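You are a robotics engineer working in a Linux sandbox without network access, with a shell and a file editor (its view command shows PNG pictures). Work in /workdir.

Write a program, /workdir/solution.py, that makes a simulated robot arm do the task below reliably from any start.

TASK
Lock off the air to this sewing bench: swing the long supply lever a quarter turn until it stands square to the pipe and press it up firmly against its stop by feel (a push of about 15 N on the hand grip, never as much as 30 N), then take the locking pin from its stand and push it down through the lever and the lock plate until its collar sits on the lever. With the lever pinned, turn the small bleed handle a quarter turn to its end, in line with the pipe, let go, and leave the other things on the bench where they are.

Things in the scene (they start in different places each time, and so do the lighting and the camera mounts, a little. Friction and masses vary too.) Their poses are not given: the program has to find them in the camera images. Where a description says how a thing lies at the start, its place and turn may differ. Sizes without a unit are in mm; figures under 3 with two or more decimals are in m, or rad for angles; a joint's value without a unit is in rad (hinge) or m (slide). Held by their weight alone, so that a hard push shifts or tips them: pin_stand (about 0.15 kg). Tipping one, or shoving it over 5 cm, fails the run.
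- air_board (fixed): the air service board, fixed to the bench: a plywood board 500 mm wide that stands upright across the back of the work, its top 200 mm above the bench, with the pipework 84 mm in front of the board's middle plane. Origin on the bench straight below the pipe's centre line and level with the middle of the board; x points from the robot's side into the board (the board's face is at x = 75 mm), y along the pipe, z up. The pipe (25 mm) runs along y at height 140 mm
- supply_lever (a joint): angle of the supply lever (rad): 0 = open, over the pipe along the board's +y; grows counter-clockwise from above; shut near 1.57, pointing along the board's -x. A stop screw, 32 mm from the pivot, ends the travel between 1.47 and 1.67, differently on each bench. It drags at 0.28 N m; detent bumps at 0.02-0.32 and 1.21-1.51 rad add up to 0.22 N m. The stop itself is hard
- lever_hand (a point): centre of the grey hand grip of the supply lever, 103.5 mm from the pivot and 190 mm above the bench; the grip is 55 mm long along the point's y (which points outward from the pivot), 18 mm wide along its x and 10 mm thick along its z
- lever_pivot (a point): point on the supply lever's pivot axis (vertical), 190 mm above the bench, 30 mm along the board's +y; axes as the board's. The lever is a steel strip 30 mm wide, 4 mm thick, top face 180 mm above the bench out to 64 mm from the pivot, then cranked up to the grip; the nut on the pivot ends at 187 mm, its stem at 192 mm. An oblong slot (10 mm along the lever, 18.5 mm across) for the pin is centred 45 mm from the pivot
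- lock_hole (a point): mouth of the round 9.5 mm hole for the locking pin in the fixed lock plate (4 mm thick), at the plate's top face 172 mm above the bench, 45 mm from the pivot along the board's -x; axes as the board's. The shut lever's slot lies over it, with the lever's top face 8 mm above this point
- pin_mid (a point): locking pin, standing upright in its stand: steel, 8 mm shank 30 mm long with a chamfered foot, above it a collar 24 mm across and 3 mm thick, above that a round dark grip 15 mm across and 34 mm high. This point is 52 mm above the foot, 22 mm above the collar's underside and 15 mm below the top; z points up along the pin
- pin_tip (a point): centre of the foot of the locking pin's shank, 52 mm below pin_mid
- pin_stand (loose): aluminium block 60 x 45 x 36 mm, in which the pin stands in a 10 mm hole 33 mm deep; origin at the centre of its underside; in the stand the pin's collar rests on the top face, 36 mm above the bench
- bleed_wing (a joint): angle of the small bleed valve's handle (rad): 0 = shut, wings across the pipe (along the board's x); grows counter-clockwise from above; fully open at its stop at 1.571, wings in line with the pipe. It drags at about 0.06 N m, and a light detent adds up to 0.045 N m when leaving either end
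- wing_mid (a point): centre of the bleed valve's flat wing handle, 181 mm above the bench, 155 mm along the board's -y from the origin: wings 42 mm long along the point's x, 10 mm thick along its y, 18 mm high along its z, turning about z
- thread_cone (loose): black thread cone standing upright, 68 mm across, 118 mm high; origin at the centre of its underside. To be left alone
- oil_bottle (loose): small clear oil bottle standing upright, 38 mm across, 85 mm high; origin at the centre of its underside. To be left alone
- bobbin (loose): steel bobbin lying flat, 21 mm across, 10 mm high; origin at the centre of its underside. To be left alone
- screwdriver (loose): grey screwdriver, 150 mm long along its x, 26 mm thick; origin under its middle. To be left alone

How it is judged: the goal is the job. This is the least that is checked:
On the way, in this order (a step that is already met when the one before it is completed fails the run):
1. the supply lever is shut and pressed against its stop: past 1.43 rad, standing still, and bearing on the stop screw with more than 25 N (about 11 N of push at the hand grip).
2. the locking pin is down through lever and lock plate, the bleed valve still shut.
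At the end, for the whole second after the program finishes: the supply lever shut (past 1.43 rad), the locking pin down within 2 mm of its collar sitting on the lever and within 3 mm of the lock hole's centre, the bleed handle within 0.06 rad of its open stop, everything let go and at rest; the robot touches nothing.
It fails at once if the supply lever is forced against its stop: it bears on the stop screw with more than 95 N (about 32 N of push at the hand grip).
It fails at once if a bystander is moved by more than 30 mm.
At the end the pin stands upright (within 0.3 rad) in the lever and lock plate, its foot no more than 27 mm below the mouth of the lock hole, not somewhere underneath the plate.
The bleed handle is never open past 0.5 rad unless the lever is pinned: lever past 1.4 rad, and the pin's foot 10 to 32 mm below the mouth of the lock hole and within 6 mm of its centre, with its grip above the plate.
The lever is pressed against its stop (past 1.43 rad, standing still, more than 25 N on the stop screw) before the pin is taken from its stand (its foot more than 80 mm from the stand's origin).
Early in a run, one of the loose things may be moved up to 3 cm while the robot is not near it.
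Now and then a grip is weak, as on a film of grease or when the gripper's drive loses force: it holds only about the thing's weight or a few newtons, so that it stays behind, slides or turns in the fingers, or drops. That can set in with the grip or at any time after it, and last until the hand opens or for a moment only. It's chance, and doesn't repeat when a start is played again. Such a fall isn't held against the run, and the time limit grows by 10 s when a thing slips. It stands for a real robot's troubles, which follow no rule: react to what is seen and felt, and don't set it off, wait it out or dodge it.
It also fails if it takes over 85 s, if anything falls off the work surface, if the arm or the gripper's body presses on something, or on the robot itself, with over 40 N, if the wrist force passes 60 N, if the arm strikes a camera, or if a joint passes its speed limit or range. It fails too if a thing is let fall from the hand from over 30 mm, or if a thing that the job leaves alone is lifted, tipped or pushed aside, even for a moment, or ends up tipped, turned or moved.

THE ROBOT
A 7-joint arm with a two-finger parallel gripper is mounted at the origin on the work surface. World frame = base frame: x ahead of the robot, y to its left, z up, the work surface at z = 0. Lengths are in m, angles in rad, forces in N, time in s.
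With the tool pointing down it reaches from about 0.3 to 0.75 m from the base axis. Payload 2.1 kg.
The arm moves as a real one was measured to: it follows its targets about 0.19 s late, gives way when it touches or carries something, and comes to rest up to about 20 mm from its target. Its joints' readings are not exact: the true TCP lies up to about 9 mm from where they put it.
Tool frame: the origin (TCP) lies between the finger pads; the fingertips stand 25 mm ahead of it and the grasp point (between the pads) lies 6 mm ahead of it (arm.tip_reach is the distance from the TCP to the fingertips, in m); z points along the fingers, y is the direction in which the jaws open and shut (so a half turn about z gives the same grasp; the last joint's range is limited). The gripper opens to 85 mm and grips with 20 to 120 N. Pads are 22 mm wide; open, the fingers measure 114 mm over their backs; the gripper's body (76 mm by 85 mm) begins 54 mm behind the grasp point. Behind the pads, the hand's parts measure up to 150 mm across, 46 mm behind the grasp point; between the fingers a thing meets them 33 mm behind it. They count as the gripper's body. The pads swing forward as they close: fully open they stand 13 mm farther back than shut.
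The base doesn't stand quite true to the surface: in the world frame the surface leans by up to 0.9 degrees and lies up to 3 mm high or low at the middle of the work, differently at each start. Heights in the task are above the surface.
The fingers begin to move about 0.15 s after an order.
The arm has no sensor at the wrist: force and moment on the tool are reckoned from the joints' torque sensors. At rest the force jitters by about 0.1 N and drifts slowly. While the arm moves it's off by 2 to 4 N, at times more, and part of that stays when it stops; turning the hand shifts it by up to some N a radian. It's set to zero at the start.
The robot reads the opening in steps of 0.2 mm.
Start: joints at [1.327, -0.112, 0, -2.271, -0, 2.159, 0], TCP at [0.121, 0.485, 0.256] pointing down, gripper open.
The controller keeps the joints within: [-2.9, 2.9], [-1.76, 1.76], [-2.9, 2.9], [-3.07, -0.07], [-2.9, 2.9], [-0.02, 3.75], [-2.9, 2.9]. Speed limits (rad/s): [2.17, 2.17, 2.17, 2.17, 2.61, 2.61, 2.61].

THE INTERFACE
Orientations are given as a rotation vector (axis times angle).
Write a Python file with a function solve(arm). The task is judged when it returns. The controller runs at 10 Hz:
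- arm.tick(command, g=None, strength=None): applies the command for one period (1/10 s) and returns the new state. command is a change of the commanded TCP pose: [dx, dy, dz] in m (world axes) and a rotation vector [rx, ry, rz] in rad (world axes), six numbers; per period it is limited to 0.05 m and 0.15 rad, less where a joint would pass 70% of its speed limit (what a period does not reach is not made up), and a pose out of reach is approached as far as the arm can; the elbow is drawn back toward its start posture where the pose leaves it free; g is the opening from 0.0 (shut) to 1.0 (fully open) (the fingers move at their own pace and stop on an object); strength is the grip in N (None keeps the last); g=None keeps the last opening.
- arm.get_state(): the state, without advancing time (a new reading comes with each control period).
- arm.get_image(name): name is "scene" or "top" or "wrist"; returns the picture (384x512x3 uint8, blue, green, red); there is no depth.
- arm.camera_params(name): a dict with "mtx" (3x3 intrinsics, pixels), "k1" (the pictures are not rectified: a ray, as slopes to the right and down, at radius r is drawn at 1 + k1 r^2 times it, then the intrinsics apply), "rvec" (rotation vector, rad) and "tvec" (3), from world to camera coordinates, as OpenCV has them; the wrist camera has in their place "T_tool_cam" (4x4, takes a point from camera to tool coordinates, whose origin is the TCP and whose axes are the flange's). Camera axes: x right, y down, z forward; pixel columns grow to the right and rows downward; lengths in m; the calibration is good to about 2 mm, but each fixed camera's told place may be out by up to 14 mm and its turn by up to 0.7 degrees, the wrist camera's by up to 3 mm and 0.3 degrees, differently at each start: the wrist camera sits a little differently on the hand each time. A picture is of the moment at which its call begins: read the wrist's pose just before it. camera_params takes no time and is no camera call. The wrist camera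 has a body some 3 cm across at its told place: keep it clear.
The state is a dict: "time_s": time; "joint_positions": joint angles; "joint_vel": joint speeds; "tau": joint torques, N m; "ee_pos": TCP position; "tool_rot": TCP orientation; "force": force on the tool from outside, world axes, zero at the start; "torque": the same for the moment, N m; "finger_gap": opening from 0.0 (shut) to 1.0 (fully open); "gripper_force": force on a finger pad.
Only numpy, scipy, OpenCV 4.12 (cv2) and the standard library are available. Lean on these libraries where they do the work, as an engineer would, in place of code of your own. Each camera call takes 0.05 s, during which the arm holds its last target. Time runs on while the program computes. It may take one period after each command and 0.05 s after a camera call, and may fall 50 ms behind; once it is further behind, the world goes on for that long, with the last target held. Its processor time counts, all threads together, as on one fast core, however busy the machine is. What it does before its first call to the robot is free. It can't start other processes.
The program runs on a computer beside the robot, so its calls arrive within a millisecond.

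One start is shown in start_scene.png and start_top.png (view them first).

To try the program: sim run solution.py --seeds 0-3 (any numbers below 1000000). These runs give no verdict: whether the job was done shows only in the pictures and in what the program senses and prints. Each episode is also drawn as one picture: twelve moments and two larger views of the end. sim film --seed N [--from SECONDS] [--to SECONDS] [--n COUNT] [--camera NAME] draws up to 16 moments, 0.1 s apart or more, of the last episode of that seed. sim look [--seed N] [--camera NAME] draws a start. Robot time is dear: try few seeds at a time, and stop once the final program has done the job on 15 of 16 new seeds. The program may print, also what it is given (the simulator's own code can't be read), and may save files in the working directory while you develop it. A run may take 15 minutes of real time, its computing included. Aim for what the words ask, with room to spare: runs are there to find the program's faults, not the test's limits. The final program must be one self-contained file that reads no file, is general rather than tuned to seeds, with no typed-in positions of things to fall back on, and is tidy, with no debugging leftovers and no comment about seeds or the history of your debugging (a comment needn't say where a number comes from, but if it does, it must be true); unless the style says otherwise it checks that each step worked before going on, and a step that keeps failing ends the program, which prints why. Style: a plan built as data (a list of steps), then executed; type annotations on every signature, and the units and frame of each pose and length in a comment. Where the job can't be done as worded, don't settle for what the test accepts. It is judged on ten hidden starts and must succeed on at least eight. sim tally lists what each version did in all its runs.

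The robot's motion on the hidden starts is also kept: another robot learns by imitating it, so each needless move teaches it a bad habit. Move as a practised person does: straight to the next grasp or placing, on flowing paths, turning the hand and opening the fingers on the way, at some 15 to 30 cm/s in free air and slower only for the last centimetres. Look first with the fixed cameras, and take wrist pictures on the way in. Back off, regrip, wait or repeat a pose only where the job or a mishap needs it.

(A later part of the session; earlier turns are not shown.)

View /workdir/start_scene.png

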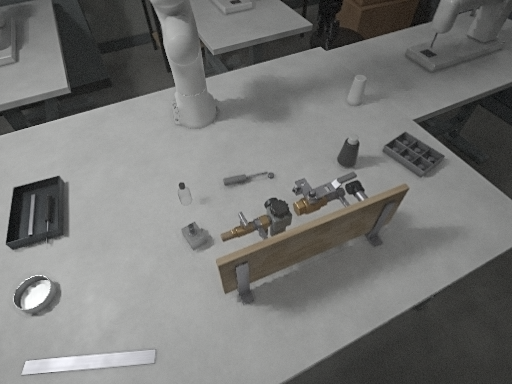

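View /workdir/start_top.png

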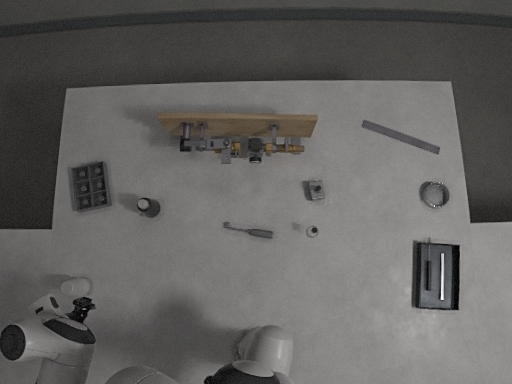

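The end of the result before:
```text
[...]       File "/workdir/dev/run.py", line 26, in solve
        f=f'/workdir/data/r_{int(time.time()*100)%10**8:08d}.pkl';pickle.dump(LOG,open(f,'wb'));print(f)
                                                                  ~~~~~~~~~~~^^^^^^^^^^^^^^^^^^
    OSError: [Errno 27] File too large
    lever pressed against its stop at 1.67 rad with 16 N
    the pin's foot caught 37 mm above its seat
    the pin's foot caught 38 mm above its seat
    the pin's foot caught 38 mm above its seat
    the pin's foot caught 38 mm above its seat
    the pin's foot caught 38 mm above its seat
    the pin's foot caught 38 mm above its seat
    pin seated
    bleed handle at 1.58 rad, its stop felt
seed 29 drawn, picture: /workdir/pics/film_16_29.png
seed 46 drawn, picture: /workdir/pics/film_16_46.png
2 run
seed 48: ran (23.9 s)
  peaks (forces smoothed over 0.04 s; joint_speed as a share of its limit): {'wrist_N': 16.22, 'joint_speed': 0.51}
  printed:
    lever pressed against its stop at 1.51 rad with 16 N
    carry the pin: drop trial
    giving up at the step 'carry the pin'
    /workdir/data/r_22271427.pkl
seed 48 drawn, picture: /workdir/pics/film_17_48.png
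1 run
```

```bash
cd /workdir/dev; ls -la ../data/r_* | tail -4; python3 show.py 3478 fi 8 12.5; python3 show.py 3478 t 8 12 | cut -c1-110; cd ..; sim film --seed 29 --from 14 --to 50 --n 12 --camera wrist
```

View /tmp/a.png

```text
-rw-r--r-- 1 agent agent 23700309 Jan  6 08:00 ../data/r_22243454.pkl
-rw-r--r-- 1 agent agent 23494701 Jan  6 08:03 ../data/r_22263478.pkl
-rw-r--r-- 1 agent agent 67108864 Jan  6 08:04 ../data/r_22269131.pkl
-rw-r--r-- 1 agent agent 25104502 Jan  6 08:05 ../data/r_22271427.pkl
9.05 stand [ 482.7 -185.5   10.7  590.8   -0.2   -0. ] 0.73 123 [1.33 1.33 3.  ]
9.05 stand [ 483.3 -186.     9.6 2219.     0.2   -0.1] 0.59 123 [1.53 1.52 3.43]
9.30 stand [ 482.3 -184.3    9.1 1328.1    0.     0. ] 0.66 130 [1.46 0.92 3.03]
9.30 stand [ 469.6 -172.6   13.2  617.8    0.2    0.1] 0.37 133 [1.56 0.98 3.33]
9.55 stand [ 481.9 -182.     8.4 1883.5    0.     0.2] 0.50 143 [1.57 0.52 2.78]
9.55 stand [ 432.9 -166.2   10.3  957.7   -0.     0. ] 0.20 154 [1.41 0.52 3.81]
9.80 stand [ 483.1 -181.9    6.2 2012.     0.1    0.3] 0.49 147 [1.44 0.38 2.5 ]
9.80 stand [ 438.3 -172.5    9.2  412.5    0.     0. ] 0.20 166 [1.55 0.47 4.59]
10.05 stand [ 438.2 -172.5    9.4  407.2   -0.     0. ] 0.21 167 [1.47 0.45 4.48]
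10.05 stand [ 481.4 -181.5    8.7 1789.8   -0.2    0.3] 0.51 146 [1.42 0.39 2.58]
10.30 stand [ 480.8 -181.6    9.9 1739.6   -0.2    0.2] 0.51 149 [1.58 0.4  2.84]
10.30 stand [ 438.2 -172.4    9.4  416.6    0.     0. ] 0.19 164 [1.41 0.47 4.59]
10.55 stand [ 481.8 -181.8    8.1 2010.2    0.1    0.2] 0.55 149 [1.34 0.37 2.46]
10.55 stand [ 439.1 -173.2    9.   449.5   -0.1   -0. ] 0.19 165 [1.51 0.47 4.69]
10.80 stand [ 481.9 -182.1    7.8  649.3    0.2   -0.1] 0.73 147 [0.99 0.31 1.76]
10.80 stand [ 432.7 -167.7    8.8  393.7    0.     0. ] 0.21 166 [1.44 0.44 4.26]
8.05 shut_l [429.8  -8.2 204.4] [ 0.133 -0.002  0.011] [-0.  -1.2 -0.1  3.5] [1.9 0.9 1.1] 0.08 g28.4 0 p0.0
8.15 shut_l [429.9  -8.2 204.5] [ 0.135 -0.002  0.01 ] [-0.1 -1.3 -0.2  0.9] [1.6 0.4 1.2] 0.03 g43.2 0 p0.0
8.25 take_p [429.9  -8.6 204.5] [ 0.135 -0.002  0.009] [-0.1 -0.9  3.4  1.4] [0.9 0.3 0.9] 0.02 g44.9 0 p0.0
8.35 take_p [430.1  -9.1 205. ] [ 0.135 -0.002  0.009] [-0.3 -0.4 10.4  1.3] [ 1.4  0.1 -0.3] 0.02 g44.9 0 p0.
8.45 take_p [430.4  -9.5 208.2] [ 0.137 -0.001  0.008] [-0.6 -0.  16.7 -0.4] [ 1.5  0.8 -0.5] 0.06 g44.9 0 p0.
8.55 take_p [430.8  -9.3 215. ] [0.138 0.    0.007] [-0.3 -6.7 19.4 -4.9] [1.5 1.  0.1] 0.07 g44.9 0 p0.0
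8.65 take_p [431.9 -10.6 224.4] [ 0.137 -0.003  0.006] [ -0.3 -15.8  15.7  -9.9] [ 1.8  0.5 -0.3] -0.02 g44.9 
8.75 take_p [433.9 -16.6 234.2] [ 0.136 -0.015  0.006] [  0.2 -25.8   4.9 -17. ] [2.3 1.2 0.9] 0.02 g44.9 0 p0
8.85 take_p [435.  -28.5 240.3] [ 0.13  -0.031  0.006] [  2.6 -35.4  -7.7 -22.6] [1.3 2.3 1.5] 0.10 g44.9 0 p0
8.95 take_p [437.6 -46.4 240.9] [ 0.121 -0.053  0.007] [  4.2 -38.1 -17.8 -24.2] [1.8 1.2 1.5] 0.04 g44.9 0 p0
9.05 take_p [440.5 -68.4 235.7] [ 0.11  -0.08   0.006] [  6.3 -38.2 -25.4 -25.1] [1.9 0.8 1.2] 0.07 g44.9 0 p0
9.20 take_p [ 443.8 -101.9  220.4] [ 0.096 -0.114 -0.003] [ 10.9 -39.2 -30.1 -29.4] [1.8 0.4 1.7] 0.08 g44.9 0
9.30 take_p [ 448.3 -119.4  208.9] [ 0.082 -0.144  0.007] [ 10.3 -39.1 -28.6 -24.5] [1.3 1.2 0.8] 0.05 g44.9 0
9.45 take_p [ 453.  -150.3  188.7] [ 0.061 -0.18   0.014] [  9.2 -24.8 -18.  -12.3] [ 2.  -0.8 -0.2] 0.03 g44.
9.55 take_p [ 454.3 -164.6  177.8] [ 0.051 -0.191  0.014] [  8.2 -11.3  -7.6  -2.6] [ 1.8 -0.4  0.5] 0.00 g44.
9.70 take_p [ 457.3 -175.7  168.9] [ 0.046 -0.195  0.006] [ 5.3 -0.6  1.1  1.7] [ 2.1 -0.  -0.5] 0.02 g44.9 0 
9.80 take_p [ 459.5 -176.3  167.8] [ 0.048 -0.193  0.004] [ 3.1 -0.1  2.1 -0.2] [ 1.5 -0.8 -0. ] -0.02 g44.9 0
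9.95 take_p [ 462.1 -174.4  169.1] [ 0.049 -0.197  0.003] [ 0.5 -1.9  0.8 -1. ] [1.9 0.4 0.4] 0.05 g44.9 0 p0.
10.05 take_p [ 462.4 -174.6  169.4] [ 0.047 -0.199  0.003] [ 0.2 -1.7  0.6  1.4] [1.5 0.9 0.4] 0.07 g44.9 0 p0
10.20 take_p [ 462.1 -175.9  169.5] [ 0.047 -0.199  0.002] [ 0.5 -0.5  0.4  1.1] [1.7 0.4 0.3] 0.05 g44.9 0 p0
10.30 take_p [ 462.1 -176.1  169.6] [ 0.048 -0.199  0.001] [ 0.5 -0.3  0.3  0.6] [1.6 0.3 0.4] 0.04 g44.9 0 p0
10.45 take_p [ 462.1 -176.   169.7] [ 0.046 -0.199  0.001] [ 0.5 -0.3  0.2  1.7] [1.6 0.5 0.2] 0.05 g44.9 0 p0
10.55 take_p [ 462.1 -176.1  169.8] [ 0.046 -0.2    0.001] [ 0.5 -0.3  0.2  2.3] [ 1.8  0.3 -0.1] 0.03 g44.9 0
10.70 take_p [ 462.2 -176.   169.9] [ 0.047 -0.199  0.   ] [ 0.4 -0.3  0.1  0.8] [ 1.7 -0.  -0.1] 0.02 g44.9 0
10.80 take_p [ 462.2 -176.   169.9] [ 0.048 -0.199  0.   ] [ 0.4 -0.4  0.   0.4] [ 1.7  0.1 -0.2] 0.01 g44.9 0
10.95  [ 462.2 -176.1  170. ] [ 0.048 -0.2    0.001] [ 0.   0.1 -0.1 -0.2] [ 1.2 -0.5 -0.5] -0.01 g44.9 0 p0.0
11.05 take_p [ 462.2 -176.2  170.1] [ 0.048 -0.2    0.   ] [ 0.   0.2  4.4 -0.2] [ 1.2 -0.6 -0.7] -0.03 g42.1 
11.15 take_p [ 462.5 -176.   170.6] [ 0.049 -0.2   -0.001] [-0.3  0.  13.  -1.2] [ 1.9 -0.4 -0.7] -0.00 g44.9 
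11.25 take_p [ 463.4 -175.4  174. ] [ 0.049 -0.199  0.002] [-1.2 -0.6 23.3 -1.8] [ 2.3 -0.1  0.1] 0.02 g44.9 0
11.35 take_p [ 464.5 -175.1  182.1] [ 0.05  -0.197  0.005] [-2.3 -0.9 33.3 -1.9] [ 2.5 -0.6 -0.9] -0.01 g44.9 
11.45 take_p [ 465.6 -175.2  195.5] [ 0.05  -0.195  0.008] [-3.3  5.7 33.4 -2.1] [ 1.8 -0.1  0.1] 0.01 g44.9 0
11.55 take_p [ 466.3 -173.3  212.3] [ 0.049 -0.195  0.01 ] [-3.9 16.9 25.5 -1. ] [ 1.6 -0.9  0.8] -0.00 g44.9 
11.65 take_p [ 465.8 -165.5  227.6] [ 0.047 -0.195  0.012] [-3.3 28.6 14.7  0.5] [ 0.9 -0.9  0.7] -0.00 g44.9 
11.75 take_p [ 465.8 -150.6  239.3] [ 0.047 -0.192  0.013] [-3.1 39.7  2.9  0.8] [ 1.5 -2.3  1.4] -0.06 g44.9 
11.85 take_p [ 468.3 -130.4  246. ] [ 0.046 -0.195  0.006] [-5.4 45.5 -3.7  1.5] [ 2.8 -0.5  1.5] 0.00 g44.9 0
11.95 take_p [ 469.3 -104.4  246. ] [ 0.047 -0.19   0.001] [-6.2 45.4 -3.8  1. ] [ 2.  -0.7  2. ] -0.00 g44.9 
picture: /workdir/pics/part_1_29.png
```

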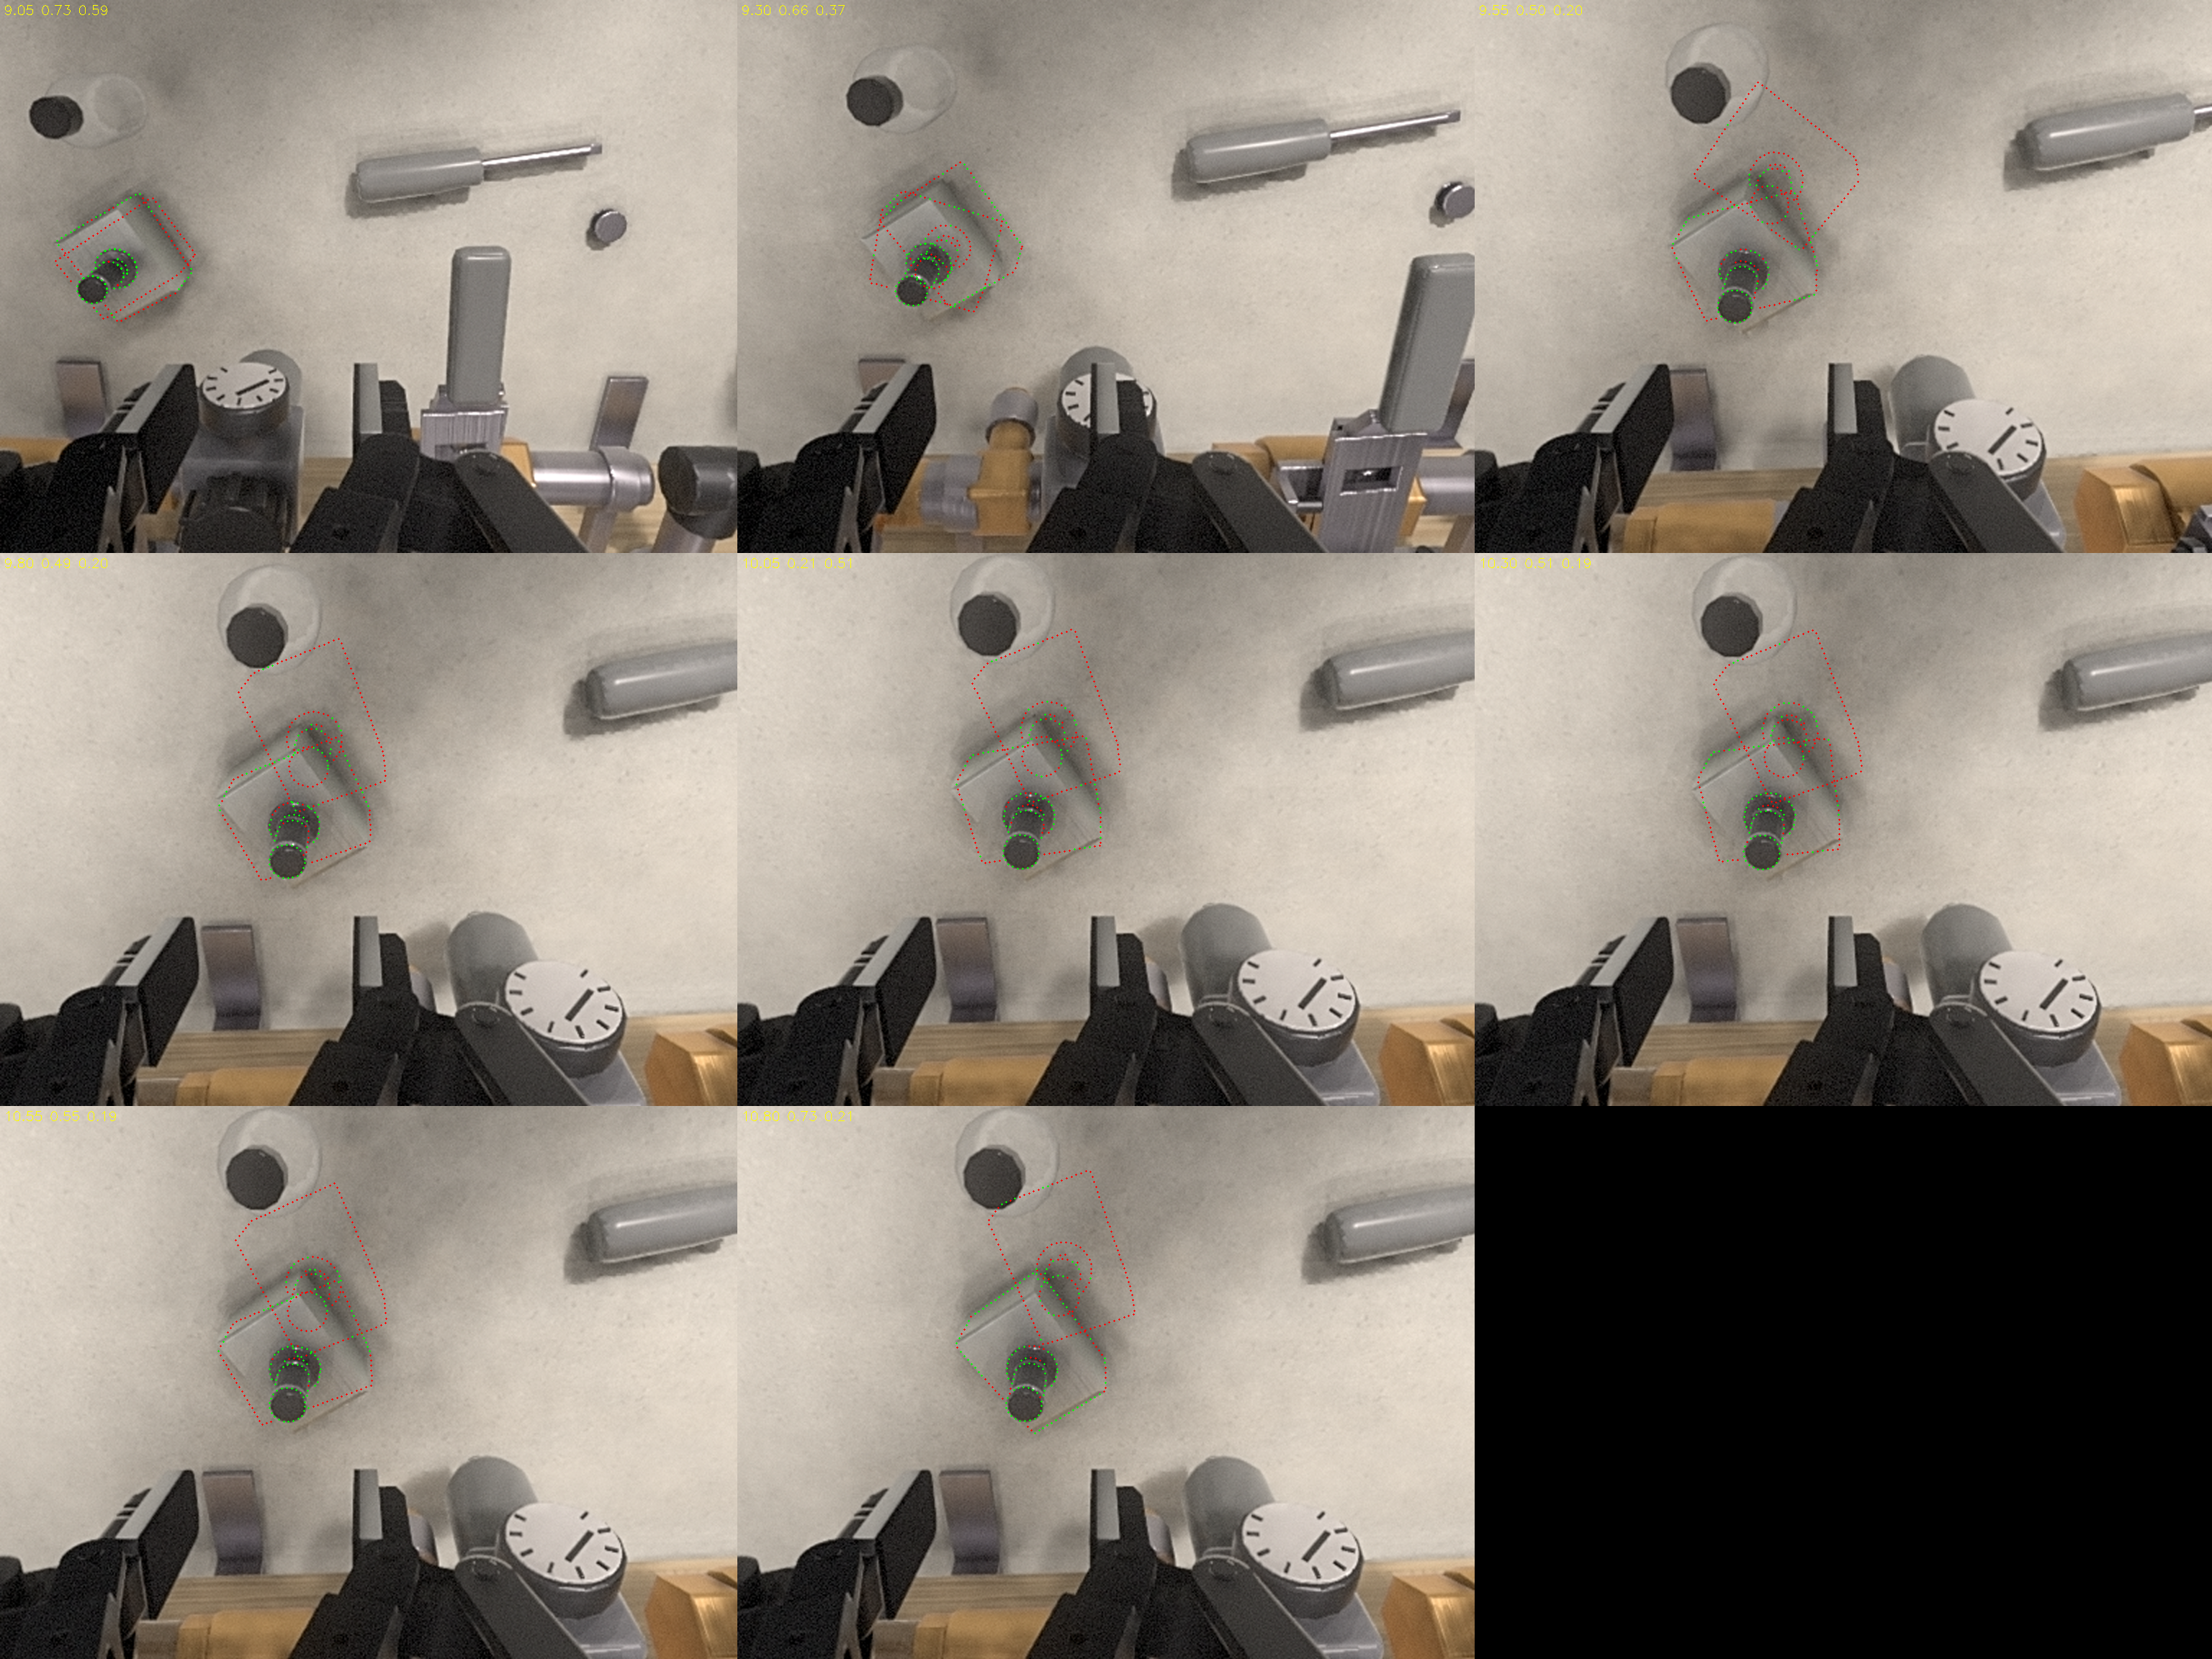

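View /workdir/pics/part_1_29.png

```bash
cd /workdir/dev; cat > t24.py <<'E'
import pickle,io,numpy as np
class U(pickle._Unpickler):pass
u=U(open('../data/r_22269131.pkl','rb'))
try:u.load()
except Exception as e:print('trunc',type(e))
L=[v for v in u.memo.values() if isinstance(v,list) and len(v)>0]
fl=[v for v in u.memo.values() if isinstance(v,dict) and 'pspread' in v and 'tool' in v];tl=[v for v in u.memo.values() if isinstance(v,dict) and 'target' in v and 'fn' in v]
print(len(tl),len(fl),fl[-1]['t'])
fl=[f for f in fl if f['t']<24]
pickle.dump(dict(t=tl,fits=fl),open('../data/r_22269132.pkl','wb'))
E
python3 t24.py; rm ../data/r_22269131.pkl; python3 show.py 9132 f 11 19 | cut -c1-150; python3 show.py 9132 t 14.5 20
```

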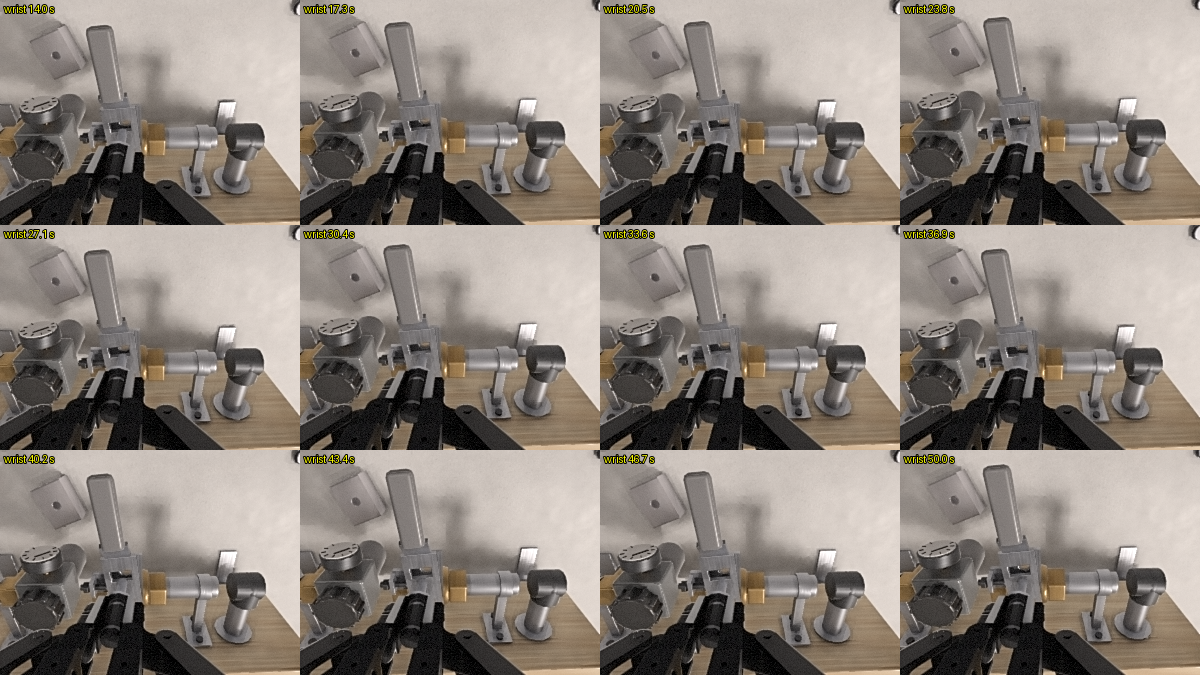

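```text
trunc <class 'EOFError'>
573 216 58.15
12.00 held_pin [   2.8    0.1   14.9 -206.8   -0.1] 0.57 80 [0.45 0.21 0.78]
12.00 held_pin [   3.6    0.1    3.6 -230.7   -0.4] 0.60 88 [0.9  0.34 1.57]
12.00 held_pin [  3.5   0.1   6.4 -39.7  -2.1] 0.68 74 [0.83 0.34 1.26]
12.00 held_pin [   3.7   -0.3   27.9 -407.1   -1.5] 0.52 87 [1.02 0.34 2.1 ]
12.35 held_pin [  3.5   0.1   6.4 -40.6  -3.2] 0.55 74 [0.45 0.21 0.68]
12.35 held_pin [   2.1    0.5    6.  -110.4   -4.1] 0.75 82 [0.73 0.28 1.15]
12.35 held_pin [  1.8   0.5   8.5 135.9  -2.2] 0.63 63 [0.8  0.34 1.29]
12.35 held_pin [   3.6   -0.2    3.  -234.8    2.3] 0.86 88 [0.69 0.25 1.11]
12.70 held_pin [   3.6   -0.2    2.7 -235.3    3.4] 0.84 88 [0.36 0.16 0.59]
12.95 held_pin [   3.5   -0.1    2.7 -235.6    4.4] 0.85 89 [0.24 0.11 0.45]
12.95 board [ 548.6 -105.3  186.6  -25.2  -12.6  -89.5 1657.2    0. ] 0.56 279 [0.46 0.24 0.58]
12.95 board [ 550.  -104.   187.8  -27.6  -10.8  -82.1 1637.3    0. ] 0.61 266 [0.43 0.26 0.51]
13.20 held_pin [   3.5   -0.1    2.6 -236.     4.9] 0.88 89 [0.19 0.1  0.37]
13.20 board [ 549.7 -105.1  186.8  -29.3  -12.8  -86.3 1636.2   -0. ] 0.60 359 [0.28 0.19 0.45]
13.20 board [ 549.7 -105.5  187.1  -27.9  -11.6  -82.3 1642.1    0. ] 0.69 359 [0.29 0.2  0.46]
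13.45 held_pin [   3.5   -0.1    2.6 -236.3    5.3] 0.79 88 [0.16 0.09 0.33]
13.45 board [ 549.4 -106.1  187.2  -27.9  -12.1  -81.3 1646.1    0. ] 0.77 392 [0.21 0.15 0.34]
13.70 held_pin [   3.5   -0.1    2.5 -235.7    5.7] 0.83 88 [0.15 0.09 0.3 ]
13.70 board [ 549.  -106.   187.   -27.9  -13.3  -82.  1647.2    0. ] 0.80 400 [0.18 0.14 0.28]
13.95 held_pin [   3.5   -0.1    2.6 -236.3    6. ] 0.82 89 [0.14 0.09 0.27]
13.95 board [ 549.  -105.7  187.1  -27.6  -14.   -82.6 1647.9    0. ] 0.80 388 [0.16 0.14 0.25]
14.20 held_pin [   3.5   -0.1    2.6 -236.7    6.2] 0.88 90 [0.14 0.09 0.27]
14.20 board [ 549.  -105.6  187.1  -27.4  -14.4  -82.8 1648.7    0. ] 0.83 386 [0.15 0.13 0.23]
14.45 held_pin [   3.5   -0.1    2.6 -237.4    6.2] 0.83 90 [0.14 0.09 0.26]
14.45 board [ 549.  -105.5  187.1  -27.5  -14.6  -82.9 1649.3    0. ] 0.83 389 [0.15 0.12 0.22]
14.70 held_pin [   3.5   -0.1    2.6 -237.3    6.2] 0.79 89 [0.14 0.09 0.26]
14.70 board [ 549.  -105.4  187.1  -27.6  -14.9  -83.2 1649.7    0. ] 0.83 390 [0.14 0.12 0.22]
14.95 held_pin [   3.5   -0.1    2.5 -236.4    6.5] 0.72 89 [0.14 0.09 0.27]
14.95 board [ 548.9 -105.5  187.1  -27.7  -15.1  -83.3 1650.2    0. ] 0.83 390 [0.14 0.11 0.22]
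15.20 held_pin [   3.5   -0.     2.4 -236.3    6.7] 0.73 89 [0.14 0.09 0.27]
15.20 board [ 549.  -105.4  187.1  -27.7  -15.2  -83.5 1650.7    0. ] 0.84 390 [0.14 0.11 0.22]
15.45 held_pin [   3.5   -0.     2.4 -236.     6.8] 0.69 88 [0.14 0.09 0.27]
15.45 board [ 548.9 -105.3  187.2  -27.9  -15.3  -83.6 1651.2    0. ] 0.82 390 [0.14 0.12 0.22]
15.70 held_pin [   3.5   -0.     2.4 -235.7    7. ] 0.72 89 [0.14 0.09 0.27]
15.70 board [ 548.9 -105.3  187.2  -28.   -15.4  -83.8 1651.6    0. ] 0.82 390 [0.14 0.11 0.22]
15.95 held_pin [   3.5   -0.     2.4 -235.7    7.1] 0.76 90 [0.14 0.09 0.26]
15.95 board [ 548.9 -105.3  187.2  -28.2  -15.5  -84.  1652.     0. ] 0.81 390 [0.14 0.11 0.22]
16.20 held_pin [   3.5   -0.     2.4 -235.6    7.4] 0.70 89 [0.14 0.09 0.27]
16.20 board [ 548.9 -105.3  187.2  -28.3  -15.5  -84.2 1652.3    0. ] 0.81 388 [0.14 0.11 0.22]
16.45 held_pin [   3.5   -0.     2.4 -235.4    7.7] 0.74 90 [0.14 0.09 0.27]
16.45 board [ 549.  -105.3  187.2  -28.5  -15.6  -84.3 1652.7    0. ] 0.83 388 [0.14 0.11 0.22]
16.70 held_pin [   3.5   -0.     2.4 -235.5    7.9] 0.72 89 [0.14 0.09 0.27]
16.70 board [ 549.  -105.3  187.2  -28.7  -15.8  -84.6 1652.9    0. ] 0.81 388 [0.14 0.11 0.22]
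17.35 held_pin [   3.5   -0.     2.4 -234.9    7.9] 0.62 89 [0.14 0.09 0.26]
17.35 held_pin [   3.3    0.     2.2 -219.9    7.6] 0.72 88 [0.58 0.21 0.91]
17.35 held_pin [  4.    0.1  -7.8 -32.9   7.5] 0.59 71 [0.7  0.26 1.09]
17.35 held_pin [   5.1   -0.4    3.6 -366.1    9. ] 0.63 91 [0.62 0.21 1.06]
17.35 board [ 548.9 -105.2  187.2  -28.9  -15.9  -84.8 1653.3    0. ] 0.83 397 [0.14 0.11 0.21]
17.60 held_pin [   3.3    0.     2.1 -214.9    7.4] 0.84 89 [0.33 0.13 0.52]
17.60 board [ 548.9 -105.2  187.2  -29.1  -16.   -84.9 1653.6    0. ] 0.85 395 [0.14 0.11 0.21]
17.85 held_pin [   3.2    0.     2.2 -216.8    7.2] 0.78 89 [0.23 0.11 0.37]
17.85 board [ 548.9 -105.4  187.1  -29.3  -16.2  -85.  1654.     0. ] 0.84 385 [0.14 0.11 0.22]
18.10 held_pin [   3.2   -0.     2.1 -218.     7.3] 0.78 88 [0.18 0.1  0.32]
18.10 board [ 548.9 -105.5  187.1  -29.5  -16.4  -85.2 1654.3    0. ] 0.86 385 [0.14 0.11 0.22]
18.35 held_pin [   3.2    0.     2.2 -218.8    7.4] 0.76 88 [0.16 0.1  0.29]
18.35 board [ 548.9 -105.5  187.1  -29.8  -16.6  -85.5 1654.5    0. ] 0.86 384 [0.14 0.11 0.21]
18.60 held_pin [   3.2   -0.     2.1 -219.5    7.3] 0.80 89 [0.15 0.09 0.27]
18.60 board [ 548.9 -105.4  187.   -30.   -16.8  -85.7 1654.8    0. ] 0.85 387 [0.14 0.1  0.21]
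18.85 held_pin [   3.2   -0.     2.1 -219.9    7.2] 0.68 87 [0.14 0.09 0.27]
18.85 board [ 549.  -105.4  187.1  -30.1  -17.1  -85.9 1655.     0. ] 0.85 392 [0.13 0.1  0.21]
14.60 insert [503.3 -72.8 244.4] [-0.084 -0.24   0.001] [-0.8  0.9 -3.1  1.3] [ 0.  -9.5  4.2] -0.72 g13.5 68 p0.0
14.70 insert [503.5 -72.5 244.4] [-0.084 -0.241 -0.001] [-1.   0.6 -3.1  1. ] [-0.1 -9.4  5.1] -0.74 g13.5 68 p0.0
14.85 insert [503.8 -72.1 244.4] [-0.082 -0.243 -0.001] [-1.4  0.3 -3.1 -1.2] [-0.4 -8.7  4.6] -0.70 g13.5 68 p0.0
14.95 insert [503.8 -72.3 244.4] [-0.083 -0.243 -0.   ] [-1.4  0.5 -3.1 -0.4] [-0.1 -7.7  4.5] -0.60 g13.5 68 p0.0
15.10 insert [503.8 -72.3 244.4] [-0.083 -0.244  0.001] [-1.5  0.6 -3.2 -0.1] [ 0.  -8.5  4.2] -0.66 g13.5 68 p0.0
15.20 insert [503.8 -72.3 244.4] [-0.083 -0.244  0.001] [-1.6  0.6 -3.2 -0.1] [ 0.1 -8.6  4.3] -0.68 g13.5 68 p0.0
15.35 insert [503.8 -72.2 244.4] [-0.083 -0.243 -0.001] [-1.7  0.4 -3.3 -0.2] [-0.  -9.2  4.5] -0.70 g13.5 68 p0.0
15.45 insert [503.8 -72.1 244.4] [-0.083 -0.243 -0.002] [-1.6  0.4 -3.3 -0.2] [ 0.3 -8.5  4.4] -0.66 g13.5 68 p0.0
15.60 insert [503.8 -72.4 244.4] [-0.085 -0.243  0.   ] [-1.6  0.8 -3.4  1. ] [ 0.4 -8.9  3.4] -0.71 g13.5 68 p0.0
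15.70 insert [503.7 -72.4 244.4] [-0.085 -0.243  0.001] [-1.5  0.9 -3.3  1.5] [ 0.4 -9.4  3.9] -0.74 g13.5 68 p0.0
15.85 insert [503.7 -72.4 244.4] [-0.085 -0.243  0.001] [-1.6  0.9 -3.3  1.4] [ 0.4 -9.7  3.7] -0.76 g13.5 68 p0.0
15.95 insert [503.8 -72.4 244.4] [-0.085 -0.243  0.001] [-1.6  0.8 -3.3  1.3] [  0.4 -10.    3.8] -0.78 g13.5 68 p0.0
16.10 insert [503.8 -72.1 244.4] [-0.084 -0.243 -0.   ] [-1.6  0.5 -3.3 -0. ] [  0.2 -10.5   3.5] -0.82 g13.5 68 p0.0
16.20 insert [503.8 -71.8 244.4] [-0.084 -0.243 -0.001] [-1.6  0.2 -3.3 -0.3] [-0.1 -9.7  3.5] -0.75 g13.5 68 p0.0
16.35 insert [503.8 -71.8 244.4] [-0.084 -0.243 -0.   ] [-1.6  0.3 -3.4 -0.2] [ 0.6 -8.5  3.6] -0.69 g13.5 68 p0.0
16.45 insert [503.8 -71.9 244.4] [-0.084 -0.243  0.   ] [-1.6  0.4 -3.4 -0.1] [ 0.5 -8.   3.5] -0.62 g13.5 68 p0.0
16.60 insert [503.8 -71.9 244.4] [-0.084 -0.243  0.   ] [-1.6  0.4 -3.4 -0.1] [ 0.9 -8.3  3.6] -0.65 g13.5 68 p0.0
16.70 insert [503.8 -71.8 244.4] [-0.085 -0.243  0.   ] [-1.5  0.3 -3.4  0.3] [ 1.  -8.6  3.9] -0.67 g13.5 68 p0.0
16.85 insert [503.8 -71.7 244.4] [-0.084 -0.243 -0.001] [-1.5  0.2 -4.2 -0.7] [ 1.  -8.9  4.4] -0.71 g13.5 68 p0.0
16.95 insert [503.7 -71.7 244.3] [-0.082 -0.243 -0.002] [-1.5  0.1 -5.3 -2.4] [ 1.4 -8.6  5. ] -0.69 g13.5 68 p0.0
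17.05 insert [503.7 -71.9 244.3] [-0.083 -0.243 -0.001] [-1.4  0.3 -6.9 -1.7] [ 1.9 -7.4  6.1] -0.61 g13.5 68 p0.0
17.15 insert [503.9 -72.1 244.2] [-0.084 -0.245 -0.   ] [-1.5  0.5 -8.7 -0.5] [ 1.  -7.3  7.2] -0.60 g13.5 68 p0.0
17.25 insert [504.1 -72.2 244.2] [-0.085 -0.247 -0.   ] [ -1.8   0.6 -10.8   0.4] [ 0.7 -8.4  9. ] -0.67 g13.5 69 p0.0
17.35 insert [504.4 -72.3 244.2] [-0.085 -0.249 -0.001] [-0.8  0.2 -0.8  0.1] [ 0.4 -8.3  8.6] -0.67 g13.5 69 p0.0
17.50 insert [504.5 -72.3 244.4] [-0.085 -0.249 -0.   ] [-1.3  0.6 -2.3  0.4] [ 0.7 -8.6  5. ] -0.68 g13.5 68 p0.0
17.60 insert [504.2 -72.3 244.5] [-0.085 -0.247  0.   ] [-1.4  0.7 -3.2  0.4] [ 1.6 -8.4  2.4] -0.65 g13.5 68 p0.0
17.75 insert [503.5 -71.5 244.4] [-0.085 -0.237  0.001] [-0.7  0.1 -3.6  0.6] [ 1.  -8.2  3. ] -0.63 g13.5 68 p0.0
17.85 insert [503.6 -71.2 244.4] [-0.086 -0.231  0.   ] [-0.7 -0.2 -3.6  0.7] [ 0.9 -9.2  2.9] -0.73 g13.5 68 p0.0
18.00 insert [504.1 -71.4 244.5] [-0.086 -0.225  0.001] [-0.9 -0.2 -3.6  1.4] [ 0.7 -8.1  3.4] -0.63 g13.5 68 p0.0
18.10 insert [504.4 -71.5 244.5] [-0.085 -0.223  0.   ] [-0.9 -0.1 -3.6  0.4] [ 0.5 -8.8  3.4] -0.71 g13.5 68 p0.0
18.25 insert [504.4 -71.4 244.4] [-0.082 -0.223 -0.002] [-0.5 -0.4 -3.6 -2.9] [-0.6 -8.7  3.8] -0.71 g13.5 68 p0.0
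18.35 insert [504.4 -71.6 244.4] [-0.083 -0.223 -0.002] [-0.3 -0.2 -3.6 -2.5] [-0.1 -7.7  3.5] -0.64 g13.5 68 p0.0
18.50 insert [504.3 -72.8 244.5] [-0.085 -0.223 -0.001] [-0.1  1.  -3.7  0.2] [ 0.1 -7.8  3.3] -0.63 g13.5 68 p0.0
18.60 insert [504.3 -73.3 244.5] [-0.087 -0.224 -0.   ] [-0.1  1.5 -3.7  1.4] [-0.  -7.6  4.1] -0.61 g13.5 68 p0.0
18.75 insert [504.4 -73.2 244.5] [-0.088 -0.224 -0.   ] [-0.2  1.5 -3.7  2.2] [ 0.1 -8.1  3.7] -0.65 g13.5 68 p0.0
18.85 insert [504.8 -72.8 244.5] [-0.087 -0.225 -0.   ] [-0.6  1.  -3.8  1.2] [-0.3 -8.4  4.6] -0.67 g13.5 68 p0.0
19.00 insert [505.6 -71.7 244.5] [-0.085 -0.227 -0.   ] [-1.4 -0.  -3.8 -1.2] [ 1.2 -8.1  6.3] -0.65 g13.5 68 p0.0
19.10 insert [505.6 -71.7 244.5] [-0.085 -0.227 -0.   ] [-1.4 -0.  -3.8 -0.4] [ 1.3 -6.7  6.1] -0.52 g13.5 68 p0.0
19.25 insert [505.6 -71.7 244.5] [-0.088 -0.227  0.   ] [-1.5  0.  -3.8  1.6] [ 1.3 -7.1  6.2] -0.58 g13.5 68 p0.0
19.35 insert [505.6 -71.7 244.5] [-0.088 -0.227  0.   ] [-1.5  0.  -3.9  1.6] [ 1.2 -7.3  6.1] -0.59 g13.5 68 p0.0
19.50 insert [505.6 -71.7 244.5] [-0.088 -0.227  0.001] [-1.6 -0.  -3.9  1.6] [ 1.3 -7.5  6. ] -0.61 g13.5 68 p0.0
19.60 insert [505.6 -71.7 244.5] [-0.088 -0.227  0.001] [-1.6 -0.  -3.9  1.6] [ 1.4 -7.4  6.1] -0.59 g13.5 68 p0.0
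19.75 insert [505.6 -71.7 244.5] [-0.087 -0.227  0.   ] [-1.6 -0.  -3.9  0.7] [ 1.3 -7.7  5.7] -0.61 g13.5 68 p0.0
19.85 insert [505.6 -71.7 244.5] [-0.086 -0.227 -0.   ] [-1.6 -0.1 -3.9 -0.1] [ 1.3 -7.4  6. ] -0.59 g13.5 68 p0.0
20.00 insert [505.6 -71.7 244.5] [-0.086 -0.227 -0.   ] [-1.6 -0.  -3.9 -0.2] [ 1.3 -7.4  6. ] -0.61 g13.5 68 p0.0
```

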